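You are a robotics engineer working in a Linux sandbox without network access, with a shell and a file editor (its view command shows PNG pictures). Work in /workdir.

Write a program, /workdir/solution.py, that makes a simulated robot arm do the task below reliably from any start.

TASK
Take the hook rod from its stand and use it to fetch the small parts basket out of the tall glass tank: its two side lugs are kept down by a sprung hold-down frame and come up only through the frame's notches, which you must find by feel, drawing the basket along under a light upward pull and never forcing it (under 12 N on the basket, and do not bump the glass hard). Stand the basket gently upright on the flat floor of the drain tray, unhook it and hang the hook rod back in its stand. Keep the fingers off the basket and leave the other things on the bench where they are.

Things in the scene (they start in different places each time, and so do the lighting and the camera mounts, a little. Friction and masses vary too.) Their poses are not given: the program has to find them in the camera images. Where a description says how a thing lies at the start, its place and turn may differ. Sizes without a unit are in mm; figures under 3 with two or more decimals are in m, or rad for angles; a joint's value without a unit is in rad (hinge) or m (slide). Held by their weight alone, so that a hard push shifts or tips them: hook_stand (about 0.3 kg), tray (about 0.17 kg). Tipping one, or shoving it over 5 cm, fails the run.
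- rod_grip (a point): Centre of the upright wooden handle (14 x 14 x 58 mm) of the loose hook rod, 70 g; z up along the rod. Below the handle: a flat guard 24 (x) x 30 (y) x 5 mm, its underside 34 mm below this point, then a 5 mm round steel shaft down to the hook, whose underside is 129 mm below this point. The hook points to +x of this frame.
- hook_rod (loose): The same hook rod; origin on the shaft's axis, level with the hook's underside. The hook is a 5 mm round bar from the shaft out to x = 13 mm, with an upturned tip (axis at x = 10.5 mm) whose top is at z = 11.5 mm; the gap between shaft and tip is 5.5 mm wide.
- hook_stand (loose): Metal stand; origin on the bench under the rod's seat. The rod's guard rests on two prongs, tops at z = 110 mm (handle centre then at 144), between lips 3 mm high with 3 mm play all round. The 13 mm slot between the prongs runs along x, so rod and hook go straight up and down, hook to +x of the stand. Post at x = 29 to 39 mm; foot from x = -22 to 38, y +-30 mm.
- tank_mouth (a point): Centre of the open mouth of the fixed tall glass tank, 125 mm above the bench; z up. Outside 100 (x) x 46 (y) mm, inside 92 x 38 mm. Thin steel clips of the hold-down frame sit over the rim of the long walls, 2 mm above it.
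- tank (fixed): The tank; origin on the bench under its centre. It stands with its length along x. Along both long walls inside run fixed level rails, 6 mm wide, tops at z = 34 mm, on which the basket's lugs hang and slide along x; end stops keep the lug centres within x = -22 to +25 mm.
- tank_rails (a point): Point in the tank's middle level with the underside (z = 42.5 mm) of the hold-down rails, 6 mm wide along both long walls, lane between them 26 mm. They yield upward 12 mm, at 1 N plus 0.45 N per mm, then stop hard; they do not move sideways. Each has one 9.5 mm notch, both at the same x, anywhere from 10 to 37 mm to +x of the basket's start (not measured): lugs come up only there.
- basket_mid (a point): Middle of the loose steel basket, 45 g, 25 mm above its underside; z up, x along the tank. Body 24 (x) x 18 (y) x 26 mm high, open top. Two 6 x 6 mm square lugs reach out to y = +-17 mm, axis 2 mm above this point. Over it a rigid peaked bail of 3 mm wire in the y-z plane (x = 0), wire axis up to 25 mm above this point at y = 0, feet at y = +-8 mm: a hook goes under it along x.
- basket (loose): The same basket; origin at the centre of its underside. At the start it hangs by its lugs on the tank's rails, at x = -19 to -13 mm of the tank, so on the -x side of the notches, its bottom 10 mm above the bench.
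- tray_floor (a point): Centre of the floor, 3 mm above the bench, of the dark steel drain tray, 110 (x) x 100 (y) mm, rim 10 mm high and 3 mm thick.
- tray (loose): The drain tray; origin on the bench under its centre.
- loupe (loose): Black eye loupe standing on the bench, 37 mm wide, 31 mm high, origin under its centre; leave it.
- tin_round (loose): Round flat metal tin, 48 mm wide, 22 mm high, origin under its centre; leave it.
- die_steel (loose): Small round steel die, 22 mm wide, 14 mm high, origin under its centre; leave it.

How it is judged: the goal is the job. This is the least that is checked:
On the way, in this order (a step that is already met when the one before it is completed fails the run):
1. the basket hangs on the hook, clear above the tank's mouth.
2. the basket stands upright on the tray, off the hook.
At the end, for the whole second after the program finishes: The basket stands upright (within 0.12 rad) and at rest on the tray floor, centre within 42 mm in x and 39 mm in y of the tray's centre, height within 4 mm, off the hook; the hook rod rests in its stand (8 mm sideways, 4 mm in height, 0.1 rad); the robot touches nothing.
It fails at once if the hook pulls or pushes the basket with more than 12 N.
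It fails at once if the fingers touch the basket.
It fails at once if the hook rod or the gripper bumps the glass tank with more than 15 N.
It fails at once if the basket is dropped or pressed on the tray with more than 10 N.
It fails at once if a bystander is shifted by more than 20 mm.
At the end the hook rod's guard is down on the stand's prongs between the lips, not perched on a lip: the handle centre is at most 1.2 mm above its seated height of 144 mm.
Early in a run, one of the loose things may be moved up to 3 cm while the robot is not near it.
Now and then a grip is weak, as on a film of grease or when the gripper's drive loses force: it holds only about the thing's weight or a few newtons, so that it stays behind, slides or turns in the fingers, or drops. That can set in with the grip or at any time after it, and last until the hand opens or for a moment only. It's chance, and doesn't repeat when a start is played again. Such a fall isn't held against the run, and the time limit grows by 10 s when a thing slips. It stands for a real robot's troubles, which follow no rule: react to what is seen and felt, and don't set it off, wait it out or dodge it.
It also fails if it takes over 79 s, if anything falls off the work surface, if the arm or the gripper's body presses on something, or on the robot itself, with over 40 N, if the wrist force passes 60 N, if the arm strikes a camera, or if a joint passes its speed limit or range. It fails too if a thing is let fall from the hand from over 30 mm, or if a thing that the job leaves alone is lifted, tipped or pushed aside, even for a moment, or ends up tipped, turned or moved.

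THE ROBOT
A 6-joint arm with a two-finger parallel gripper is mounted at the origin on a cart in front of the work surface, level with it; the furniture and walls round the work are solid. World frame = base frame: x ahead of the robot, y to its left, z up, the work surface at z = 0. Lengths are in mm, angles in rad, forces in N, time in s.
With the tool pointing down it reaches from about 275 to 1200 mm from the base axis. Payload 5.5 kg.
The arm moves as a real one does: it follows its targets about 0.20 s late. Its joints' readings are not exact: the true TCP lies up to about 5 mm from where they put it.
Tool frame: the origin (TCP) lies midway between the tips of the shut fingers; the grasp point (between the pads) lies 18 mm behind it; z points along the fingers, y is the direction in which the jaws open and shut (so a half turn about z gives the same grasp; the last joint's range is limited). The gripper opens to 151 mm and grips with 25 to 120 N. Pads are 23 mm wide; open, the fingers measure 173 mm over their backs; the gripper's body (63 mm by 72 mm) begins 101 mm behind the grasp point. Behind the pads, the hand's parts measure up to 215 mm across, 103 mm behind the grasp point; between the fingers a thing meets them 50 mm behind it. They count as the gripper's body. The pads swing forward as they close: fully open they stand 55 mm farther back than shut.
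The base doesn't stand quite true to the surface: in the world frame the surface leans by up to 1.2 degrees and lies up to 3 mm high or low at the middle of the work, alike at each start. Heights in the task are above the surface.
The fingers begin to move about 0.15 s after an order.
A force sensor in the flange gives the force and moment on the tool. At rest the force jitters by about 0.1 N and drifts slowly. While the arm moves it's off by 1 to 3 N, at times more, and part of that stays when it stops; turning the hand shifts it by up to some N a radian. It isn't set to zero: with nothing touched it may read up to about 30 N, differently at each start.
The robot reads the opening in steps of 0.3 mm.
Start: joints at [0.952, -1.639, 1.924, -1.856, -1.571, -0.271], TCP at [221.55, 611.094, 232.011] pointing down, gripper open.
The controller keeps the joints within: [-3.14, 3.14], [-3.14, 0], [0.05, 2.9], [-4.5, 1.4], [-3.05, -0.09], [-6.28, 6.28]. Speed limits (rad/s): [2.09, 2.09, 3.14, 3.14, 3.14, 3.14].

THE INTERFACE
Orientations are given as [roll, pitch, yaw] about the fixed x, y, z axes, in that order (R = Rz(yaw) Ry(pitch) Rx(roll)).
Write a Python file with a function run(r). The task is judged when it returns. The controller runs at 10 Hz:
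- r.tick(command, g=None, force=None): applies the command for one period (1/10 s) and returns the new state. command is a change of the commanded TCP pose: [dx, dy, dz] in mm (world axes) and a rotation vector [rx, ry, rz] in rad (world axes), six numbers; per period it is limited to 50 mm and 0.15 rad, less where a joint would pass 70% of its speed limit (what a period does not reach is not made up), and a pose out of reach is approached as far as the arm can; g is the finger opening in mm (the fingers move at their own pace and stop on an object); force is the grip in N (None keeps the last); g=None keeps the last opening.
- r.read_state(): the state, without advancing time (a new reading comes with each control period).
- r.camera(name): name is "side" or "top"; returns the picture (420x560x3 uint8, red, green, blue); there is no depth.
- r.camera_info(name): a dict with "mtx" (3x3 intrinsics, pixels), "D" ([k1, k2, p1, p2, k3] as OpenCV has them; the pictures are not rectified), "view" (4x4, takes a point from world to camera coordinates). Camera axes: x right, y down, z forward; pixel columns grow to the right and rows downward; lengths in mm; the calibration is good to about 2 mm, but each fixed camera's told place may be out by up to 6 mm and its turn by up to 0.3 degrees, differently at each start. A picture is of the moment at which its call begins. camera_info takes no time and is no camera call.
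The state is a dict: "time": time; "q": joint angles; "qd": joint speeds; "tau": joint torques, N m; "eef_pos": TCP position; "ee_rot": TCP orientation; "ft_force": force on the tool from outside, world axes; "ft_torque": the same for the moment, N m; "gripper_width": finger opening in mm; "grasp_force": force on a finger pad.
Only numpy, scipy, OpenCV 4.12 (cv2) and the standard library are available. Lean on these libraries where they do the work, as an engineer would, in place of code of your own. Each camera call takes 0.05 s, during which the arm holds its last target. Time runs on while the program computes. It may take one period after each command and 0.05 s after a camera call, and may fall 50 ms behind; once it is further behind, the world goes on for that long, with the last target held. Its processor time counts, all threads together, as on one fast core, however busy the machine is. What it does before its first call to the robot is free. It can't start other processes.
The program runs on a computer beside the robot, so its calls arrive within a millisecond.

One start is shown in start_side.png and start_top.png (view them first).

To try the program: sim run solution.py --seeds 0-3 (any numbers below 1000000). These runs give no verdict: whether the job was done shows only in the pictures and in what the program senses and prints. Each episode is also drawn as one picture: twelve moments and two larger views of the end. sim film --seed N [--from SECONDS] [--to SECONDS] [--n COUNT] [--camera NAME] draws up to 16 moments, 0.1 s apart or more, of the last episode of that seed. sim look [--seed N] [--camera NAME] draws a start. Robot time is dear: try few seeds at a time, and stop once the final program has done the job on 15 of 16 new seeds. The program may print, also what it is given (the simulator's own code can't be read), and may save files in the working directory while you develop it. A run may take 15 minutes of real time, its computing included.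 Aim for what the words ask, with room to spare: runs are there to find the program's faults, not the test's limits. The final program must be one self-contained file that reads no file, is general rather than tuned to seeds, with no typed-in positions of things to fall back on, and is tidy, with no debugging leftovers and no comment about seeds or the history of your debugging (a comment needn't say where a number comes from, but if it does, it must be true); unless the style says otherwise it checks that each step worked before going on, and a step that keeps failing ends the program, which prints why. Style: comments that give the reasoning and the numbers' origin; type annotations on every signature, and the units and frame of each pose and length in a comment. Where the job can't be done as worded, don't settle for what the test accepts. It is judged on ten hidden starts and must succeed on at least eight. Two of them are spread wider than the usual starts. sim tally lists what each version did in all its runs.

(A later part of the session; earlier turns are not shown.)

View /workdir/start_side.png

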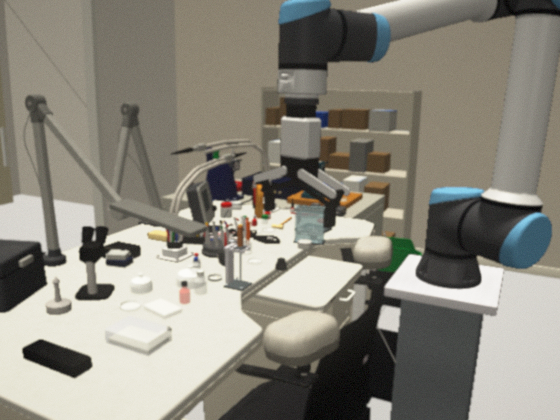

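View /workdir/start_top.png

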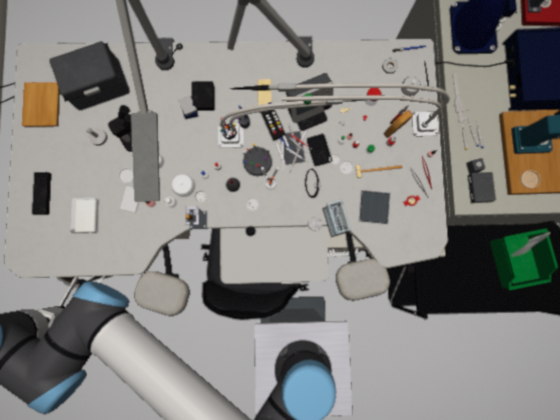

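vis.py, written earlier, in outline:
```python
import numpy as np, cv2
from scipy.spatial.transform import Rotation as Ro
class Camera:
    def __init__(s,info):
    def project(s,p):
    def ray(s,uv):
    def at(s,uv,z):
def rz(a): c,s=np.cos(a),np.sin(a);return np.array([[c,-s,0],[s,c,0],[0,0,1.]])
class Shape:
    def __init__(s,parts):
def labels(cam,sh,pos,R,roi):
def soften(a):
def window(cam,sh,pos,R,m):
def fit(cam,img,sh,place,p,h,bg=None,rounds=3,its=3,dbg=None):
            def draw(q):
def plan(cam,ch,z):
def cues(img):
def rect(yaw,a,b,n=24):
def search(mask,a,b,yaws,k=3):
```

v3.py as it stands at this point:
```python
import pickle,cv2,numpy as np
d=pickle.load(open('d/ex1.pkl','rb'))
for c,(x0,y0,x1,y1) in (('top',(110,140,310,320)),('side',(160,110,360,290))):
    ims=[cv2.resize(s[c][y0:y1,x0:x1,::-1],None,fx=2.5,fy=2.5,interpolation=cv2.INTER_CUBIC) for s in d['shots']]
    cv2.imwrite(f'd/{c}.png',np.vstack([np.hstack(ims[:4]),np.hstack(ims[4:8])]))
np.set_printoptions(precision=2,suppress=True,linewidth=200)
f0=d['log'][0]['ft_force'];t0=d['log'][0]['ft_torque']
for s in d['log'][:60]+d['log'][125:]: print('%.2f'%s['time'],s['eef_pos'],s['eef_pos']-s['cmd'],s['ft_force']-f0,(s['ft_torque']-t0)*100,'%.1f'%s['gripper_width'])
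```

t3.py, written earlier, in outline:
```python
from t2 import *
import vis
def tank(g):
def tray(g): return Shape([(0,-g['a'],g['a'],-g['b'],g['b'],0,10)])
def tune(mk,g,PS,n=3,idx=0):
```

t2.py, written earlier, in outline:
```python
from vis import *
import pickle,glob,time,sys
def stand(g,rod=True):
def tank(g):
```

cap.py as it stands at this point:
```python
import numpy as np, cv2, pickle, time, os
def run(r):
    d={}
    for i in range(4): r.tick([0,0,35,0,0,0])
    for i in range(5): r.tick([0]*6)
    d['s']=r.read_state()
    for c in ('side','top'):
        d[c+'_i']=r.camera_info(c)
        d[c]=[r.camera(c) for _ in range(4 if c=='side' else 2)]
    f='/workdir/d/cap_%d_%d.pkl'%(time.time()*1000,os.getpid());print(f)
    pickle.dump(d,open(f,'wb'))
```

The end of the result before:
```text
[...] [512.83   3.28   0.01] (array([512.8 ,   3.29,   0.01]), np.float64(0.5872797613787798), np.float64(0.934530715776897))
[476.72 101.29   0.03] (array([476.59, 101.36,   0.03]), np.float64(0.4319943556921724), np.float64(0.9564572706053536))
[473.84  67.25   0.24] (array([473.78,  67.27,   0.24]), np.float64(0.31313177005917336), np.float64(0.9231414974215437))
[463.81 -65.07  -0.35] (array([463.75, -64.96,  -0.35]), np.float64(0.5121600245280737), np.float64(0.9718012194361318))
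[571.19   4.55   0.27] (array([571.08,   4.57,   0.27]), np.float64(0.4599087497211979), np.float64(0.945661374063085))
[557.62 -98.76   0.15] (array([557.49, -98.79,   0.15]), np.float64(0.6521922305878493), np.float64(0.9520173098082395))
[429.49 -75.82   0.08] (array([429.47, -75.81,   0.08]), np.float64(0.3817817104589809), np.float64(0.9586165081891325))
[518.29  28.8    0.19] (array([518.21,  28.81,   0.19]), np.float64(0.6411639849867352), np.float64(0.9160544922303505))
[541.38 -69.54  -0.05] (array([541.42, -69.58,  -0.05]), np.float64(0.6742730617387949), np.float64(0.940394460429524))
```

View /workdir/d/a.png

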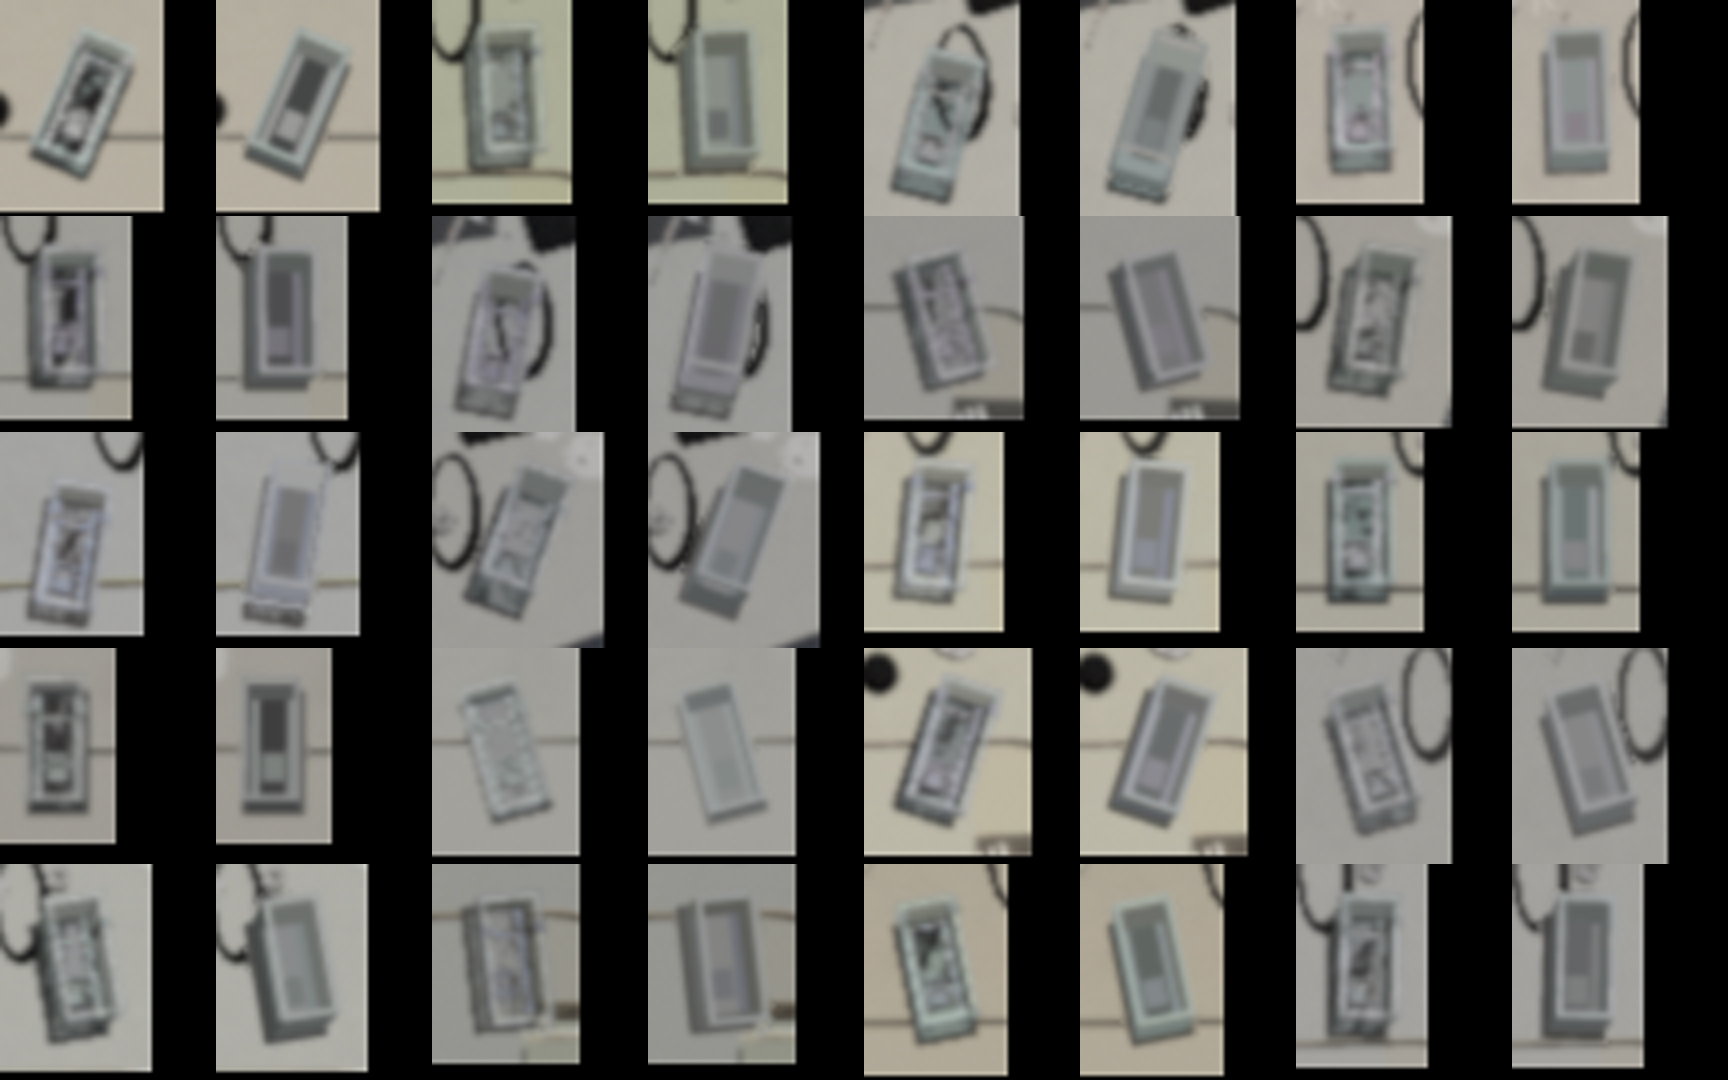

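```bash
cd /workdir; cat > ex2.py <<'E'
import numpy as np, cv2, pickle, time, os
from scipy.spatial.transform import Rotation as Ro
def run(r):
    shots=[]
    s=r.read_state(); P=s['eef_pos'].copy(); R=Ro.from_euler('xyz',s['ee_rot'])
    def move(p,Rn,T,g=None,w=7):
        nonlocal P,R
        p=np.array(p,float);n=int(T*10);p0=P.copy();rv=(Rn*R.inv()).as_rotvec();u0=0
        for i in range(1,n+1):
            t=i/n;u=t*t*(3-2*t);P=p0+(p-p0)*u
            r.tick(list((p-p0)*(u-u0))+list(rv*(u-u0)),g);u0=u
        R=Rn
        for i in range(w): r.tick([0]*6,g)
        shot()
    def shot():
        shots.append(dict(s=r.read_state(),top=r.camera('top'),side=r.camera('side')))
    D=lambda y:Ro.from_euler('xyz',[np.pi,0,y])
    shot()
    move([400,450,400],D(np.pi/2),1.3,40)
    move([480,260,400],D(np.pi/2),1.1)
    move([480,260,215],D(np.pi/2),1.)
    move([560,260,215],Ro.from_euler('y',-.7)*D(0),1.8)
    move([560,260,215],Ro.from_euler('y',-.7)*D(np.pi/2),1.8)
    move([500,-40,215],D(np.pi/2),1.5)
    move([500,-40,400],D(np.pi/2),1.)
    move([400,-240,120],D(np.pi/2),1.8)
    move([400,-240,120],D(0),1.8)
    f='/workdir/d/cap_%d_%d.pkl'%(time.time()*1000,os.getpid());print(f)
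    pickle.dump(dict(shots=shots,info={c:r.camera_info(c) for c in('top','side')}),open(f,'wb'))
E
cat > ren.py <<'E'
import re,os,sys
t=open('/workdir/o.txt').read()
for blk in re.split(r'(?m)^(?=seed \d+: )',t):
    m=re.match(r'seed (\d+):.*?(/workdir/d/cap_\S+)',blk,re.S)
    if m: os.rename(m[2],f'/workdir/d/{sys.argv[1]}{int(m[1]):03d}.pkl')
E
sim run ex2.py --seeds 3-6 > o.txt; python3 ren.py c; cat o.txt; cat > v3.py <<'E'
import pickle,cv2,numpy as np
from vis import *
d=pickle.load(open('d/c004.pkl','rb'));rows=[]
for c in ('top','side'):
    cam=Camera(d['info'][c]);ims=[]
    for s in d['shots']:
        u,v=cam.project(s['s']['eef_pos']).astype(int)
        im=np.pad(s[c],((60,60),(60,60),(0,0)))[v+60-60:v+60+30,u+60-45:u+60+45,::-1]
        im=cv2.resize(im,None,fx=4.4,fy=4.4,interpolation=cv2.INTER_CUBIC);cv2.circle(im,(200,266),2,(0,0,255));ims.append(im)
    rows+=[np.hstack(ims[:5]),np.hstack(ims[5:])]
cv2.imwrite('d/a.png',np.vstack(rows))
E
python3 v3.py
```

View /workdir/d/a.png

```text
seed 3: ran (21.7 s)
  peaks (forces smoothed over 0.04 s; joint_speed as a share of its limit): {'wrist_N': 1.36, 'joint_speed': 0.44}
  printed:
    /workdir/d/cap_1799216948728_1491.pkl
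seed 4: ran (21.7 s)
  peaks (forces smoothed over 0.04 s; joint_speed as a share of its limit): {'wrist_N': 1.36, 'joint_speed': 0.44}
  printed:
    /workdir/d/cap_1799216949203_1496.pkl
seed 5: ran (21.7 s)
  peaks (forces smoothed over 0.04 s; joint_speed as a share of its limit): {'wrist_N': 1.37, 'joint_speed': 0.44}
  printed:
    /workdir/d/cap_1799216948461_1494.pkl
seed 6: ran (21.7 s)
  peaks (forces smoothed over 0.04 s; joint_speed as a share of its limit): {'wrist_N': 1.36, 'joint_speed': 0.44}
  printed:
    /workdir/d/cap_1799216948148_1497.pkl
seed 3 drawn, picture: /workdir/pics/film_27_3.png
seed 4 drawn, picture: /workdir/pics/film_27_4.png
seed 5 drawn, picture: /workdir/pics/film_27_5.png
seed 6 drawn, picture: /workdir/pics/film_27_6.png
4 run
```

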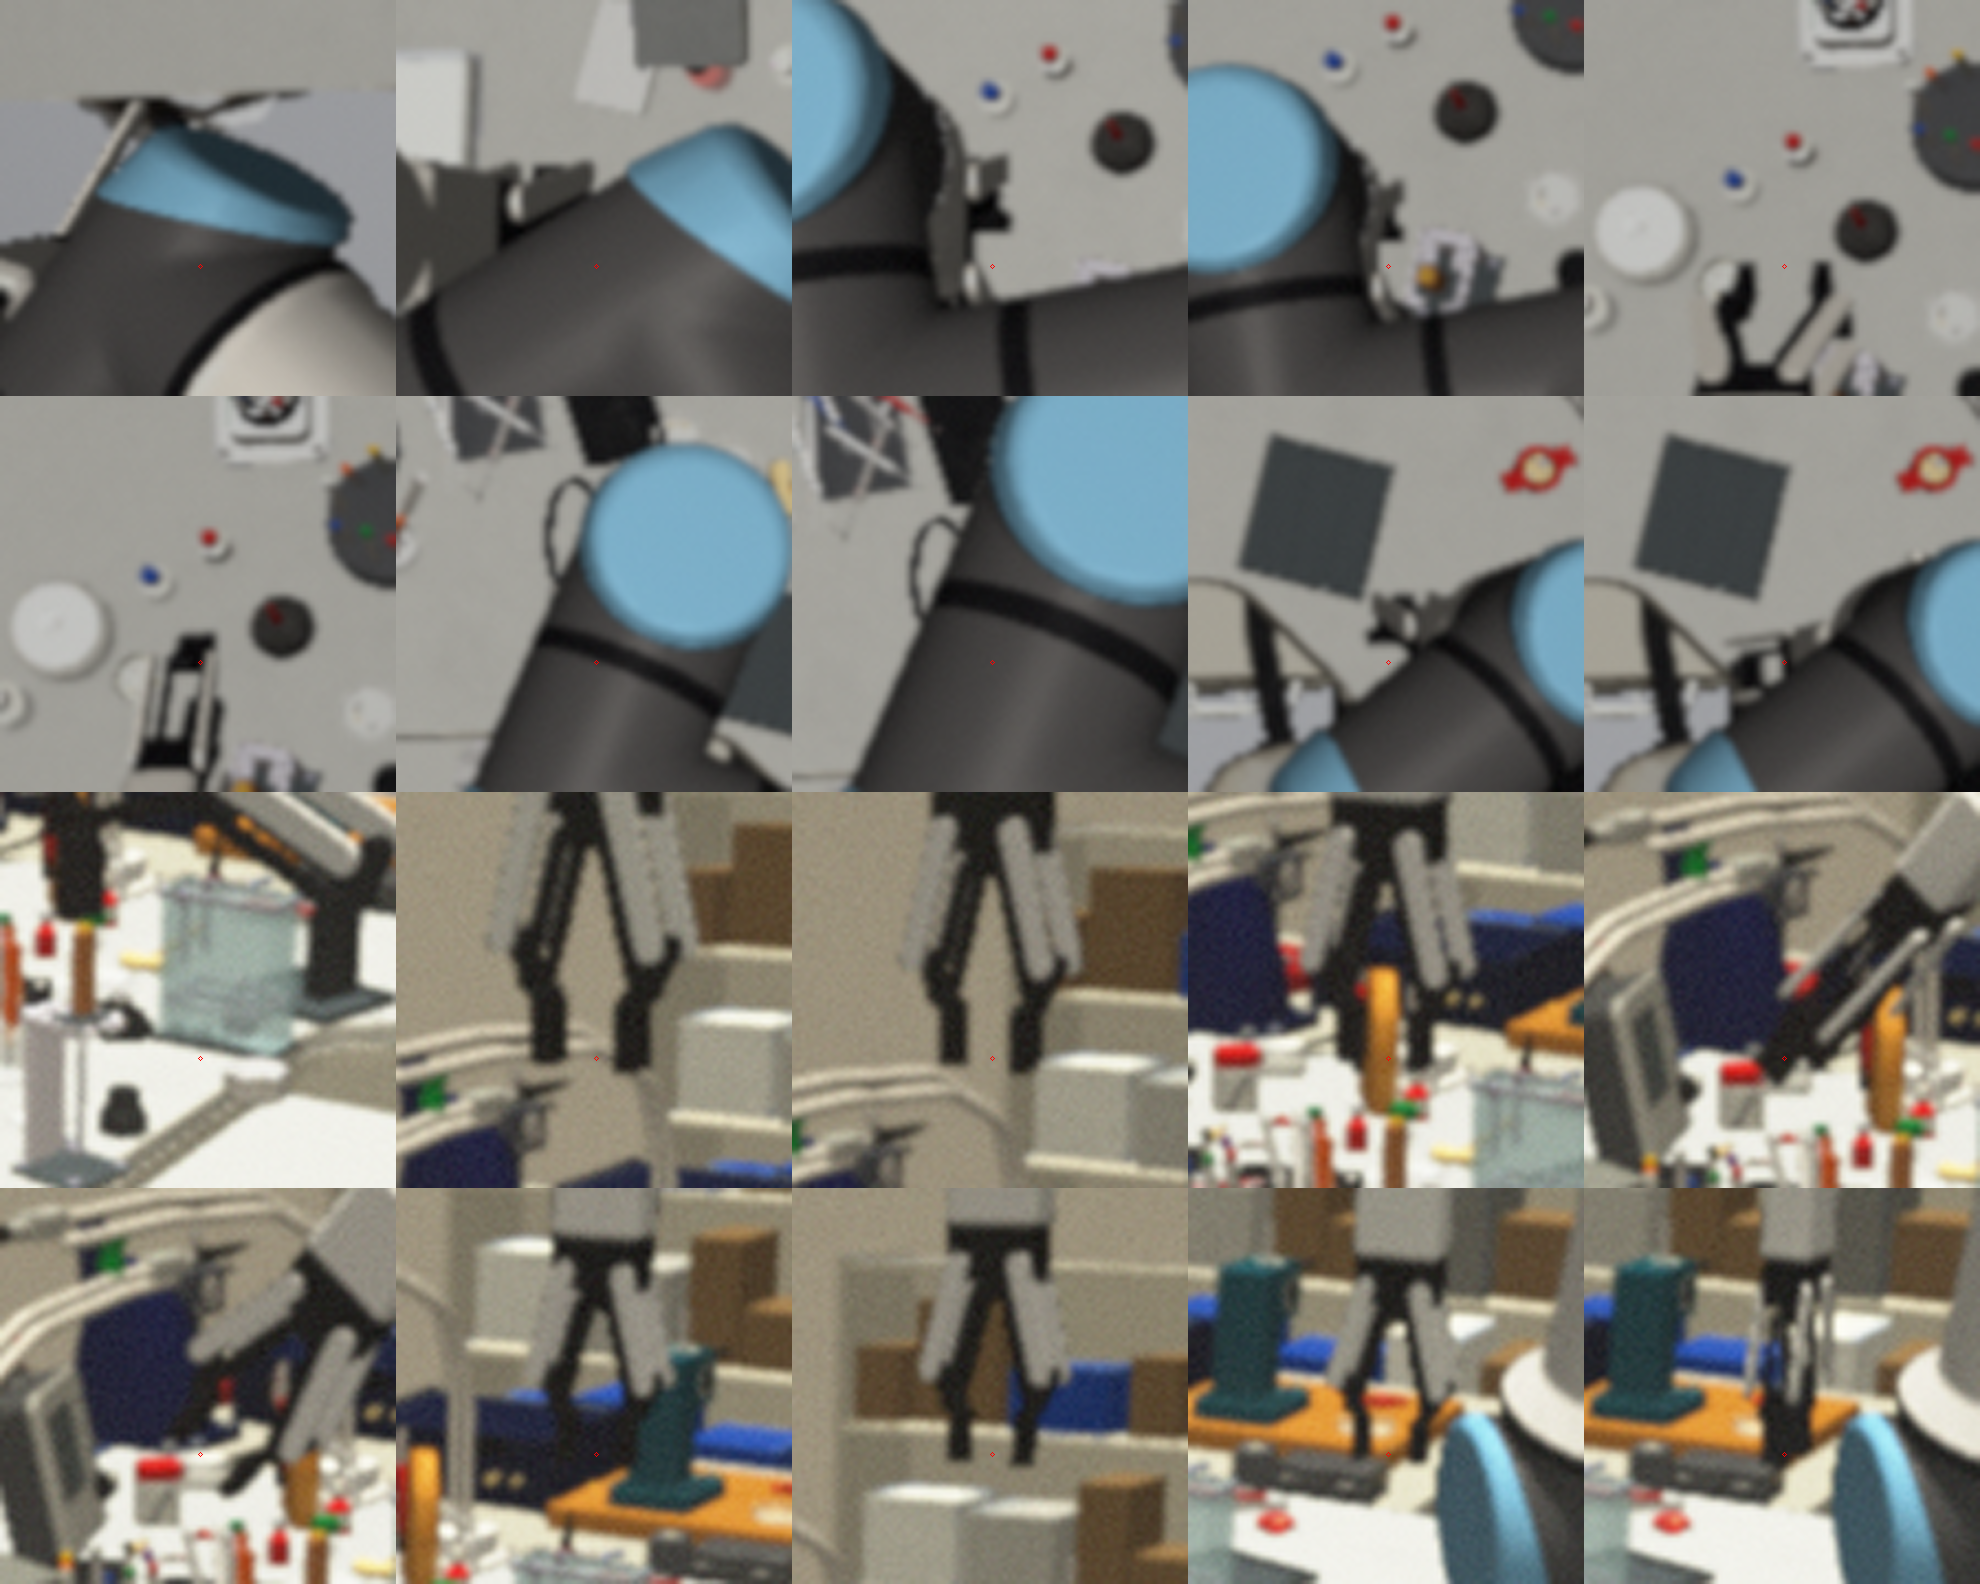

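```bash
cd /workdir; cat > t4.py <<'E'
from t3 import *
G=dict(ft=5,sc=6,pw=16,th=4,x0=-19,x1=29,fw=21)
T={'o': 0, 't': 4, 'm': 4, 'bz': 5, 'fx': 41, 'fy': 18, 'fz': 45, 'lx': 41, 'ly': 11, 'lz': 42, 'rz': 5}
PS,PT,PR=pickle.load(open('d/all.pkl','rb'))
dbg=[];out=[]
for i,(ct,it,cs,im) in enumerate(data):
    row=[]
    for sh,p,zr in ((stand(G),PS[i],100),(Shape([(0,-54,54,-27,27,0,4),(1,-50,50,-23,23,4,125)]),PT[i],60),(tray(dict(a=55,b=50)),PR[i],5)):
        c=np.array([p[0],p[1],0]);lat=np.cross(c-cs.c,[0,0,1]);lat/=np.linalg.norm(lat)
        pl=lambda q:(c+lat*q[0]+[0,0,q[1]],rz(p[2]))
        r=fit(cs,im,sh,pl,[0,0],np.array([1,1.]),rounds=4,dbg=dbg if i<8 else None);row+=[*r[0],r[2]]
    print(i,np.array(row));out.append(row)
out=np.array(out)
for a,b,k in ((PS,PR,7),(PS,PT,4)):
  d=(np.array(b)-np.array(a))[:,:2];z=out[:,k]-out[:,1];w=np.linalg.lstsq(d,z,rcond=None)[0];print(w*1000,z-d@w)
print(np.median(out,0))
show(dbg,'d/a.png',3,8,84)
ct,_,cs,_=data[0]
from scipy.optimize import least_squares
E
OMP_NUM_THREADS=1 python3 t4.py
cat > t5.py <<'E'
from t2 import *
def pads(w,g): 
    return Shape([(0,-g['w'],g['w'],w/2,w/2+g['t'],-g['l'],g['z']),(0,-g['w'],g['w'],-w/2-g['t'],-w/2,-g['l'],g['z'])])
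dbg=[]
for sd in (3,4,5,6):
    d=pickle.load(open(f'd/c00{sd}.pkl','rb'));S=d['shots']
    for c,ks in (('top',(4,5)),('side',(1,2,3,4,5,6,7,8))):
      cam=Camera(d['info'][c]);row=[]
      for k in ks:
        s=S[k]['s'];R=Ro.from_euler('xyz',s['ee_rot']).as_matrix()
        pl=lambda q:(s['eef_pos']+cam.R[0]*q[0]+cam.R[1]*q[1],R)
        bg=S[0 if c=='top' else 9 if k<6 else 3][c].astype(np.float32)
        r=fit(cam,S[k][c].astype(np.float32),pads(s['gripper_width'],dict(w=11,t=9,l=40,z=-2)),pl,[0,0],np.array([1,1.]),bg=bg,rounds=4,dbg=dbg)
        row+=[*r[0],r[2]]
      print(sd,c,np.array(row))
show(dbg,'d/b.png',4,10,44)
E
OMP_NUM_THREADS=1 python3 t5.py
```

View /workdir/d/a.png

View /workdir/d/b.png

```text
0 [  3.38 -12.36   0.96   2.46   0.04   0.92   4.38 -12.15   0.98]
1 [2.03 0.42 0.96 1.92 3.1  0.91 1.33 4.38 0.97]
2 [-3.59 -7.53  0.97  6.81 -9.66  0.88 -4.31 -6.97  0.99]
3 [-0.62  2.43  0.96 -1.67  2.96  0.84  1.3   6.61  0.98]
4 [-1.46 -2.45  0.91 -4.21  0.43  0.93  5.42 -5.62  0.92]
5 [ 1.16 -2.78  0.93  4.61 -5.44  0.81 -1.12 -3.51  0.95]
6 [-1.29  2.03  0.95  2.86  3.42  0.95  2.67  3.65  0.91]
7 [-2.67 -4.26  0.94 -7.97 -2.86  0.81 -5.45 -2.51  0.97]
8 [ 1.19  1.14  0.93 12.14 -2.83  0.92  3.65  2.82  0.96]
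9 [ -1.04 -10.79   0.92  -2.99   6.74   0.9    0.34 -11.21   0.98]
10 [-1.97 -6.17  0.89 -2.54 -5.48  0.93 -3.32 -5.76  0.89]
11 [  0.1    8.55   0.71  -1.88   5.05   0.38 -17.41   3.33   0.98]
12 [-3.49  0.3   0.95 -2.3   2.23  0.91 -3.68  2.77  0.97]
13 [ 5.87 -0.84  0.51  6.53  1.02  0.69  9.97 -0.52  0.95]
14 [-4.15  0.84  0.96 -4.51  2.05  0.94 -5.72  1.95  0.91]
15 [ 1.64 -6.36  0.92  0.53 -4.59  0.72  1.86 -5.81  0.98]
16 [ -7.62   3.14   0.91  -7.91   3.49   0.88 -11.04  -0.43   0.96]
17 [-0.88  5.5   0.93 -0.57  8.89  0.95 -5.32 11.    0.79]
18 [ 1.79 -3.32  0.94  2.25 -2.05  0.92  0.05 -1.47  0.96]
19 [-2.32 -1.07  0.94 -0.36  0.54  0.93 -1.58  1.2   0.95]
[-2.62 -1.99] [-0.89  2.65 -0.83  3.22 -4.01 -1.53  0.8   1.02  0.45 -1.46 -0.41 -5.99  1.48 -0.44  0.54 -0.49 -4.25  4.52  0.98  1.14]
[-18.15 -11.07] [ 9.55 -1.74 -3.74 -0.69  0.14 -1.92 -2.87 -0.1  -6.96 14.83 -1.75 -4.06 -0.67  0.5  -0.98  1.3  -0.3  -1.07 -0.26 -1.92]
[-0.96 -0.96  0.94 -0.46  0.78  0.91 -0.53 -0.47  0.96]
3 top [4.6  0.82 0.84 5.47 0.15 0.85]
3 side [ -1.6   -4.56   0.95  -1.7   -6.14   0.93   0.5   -6.07   0.96   1.85  -6.44   0.81   3.22  -5.69   0.89   0.16  -9.76   0.6    0.24  -9.26   0.93   1.52 -10.04   0.84]
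4 top [-1.95  3.89  0.85 -1.64  4.09  0.81]
4 side [-3.78  4.9   0.94 -3.61  4.73  0.92 -3.    4.46  0.97 -0.63  4.2   0.87  0.14  4.84  0.94 -3.87 -3.31  0.67 -4.21  5.65  0.94 -2.19  2.05  0.89]
5 top [ 1.05 -0.29  0.85  1.37  0.11  0.8 ]
5 side [-1.63  3.03  0.95 -1.61  2.38  0.95 -1.3   2.78  0.92  0.34  2.31  0.91  1.7   2.44  0.89 -1.19  3.49  0.75 -0.55  2.73  0.95 -0.32  1.48  0.85]
6 top [1.48 2.38 0.86 1.28 2.09 0.82]
6 side [-0.07 -2.1   0.95  0.32 -2.73  0.92  0.58 -2.3   0.96  2.41 -3.    0.87  4.13 -2.46  0.92  1.41 -7.    0.57  2.53 -3.37  0.97  3.11 -3.06  0.88]
```

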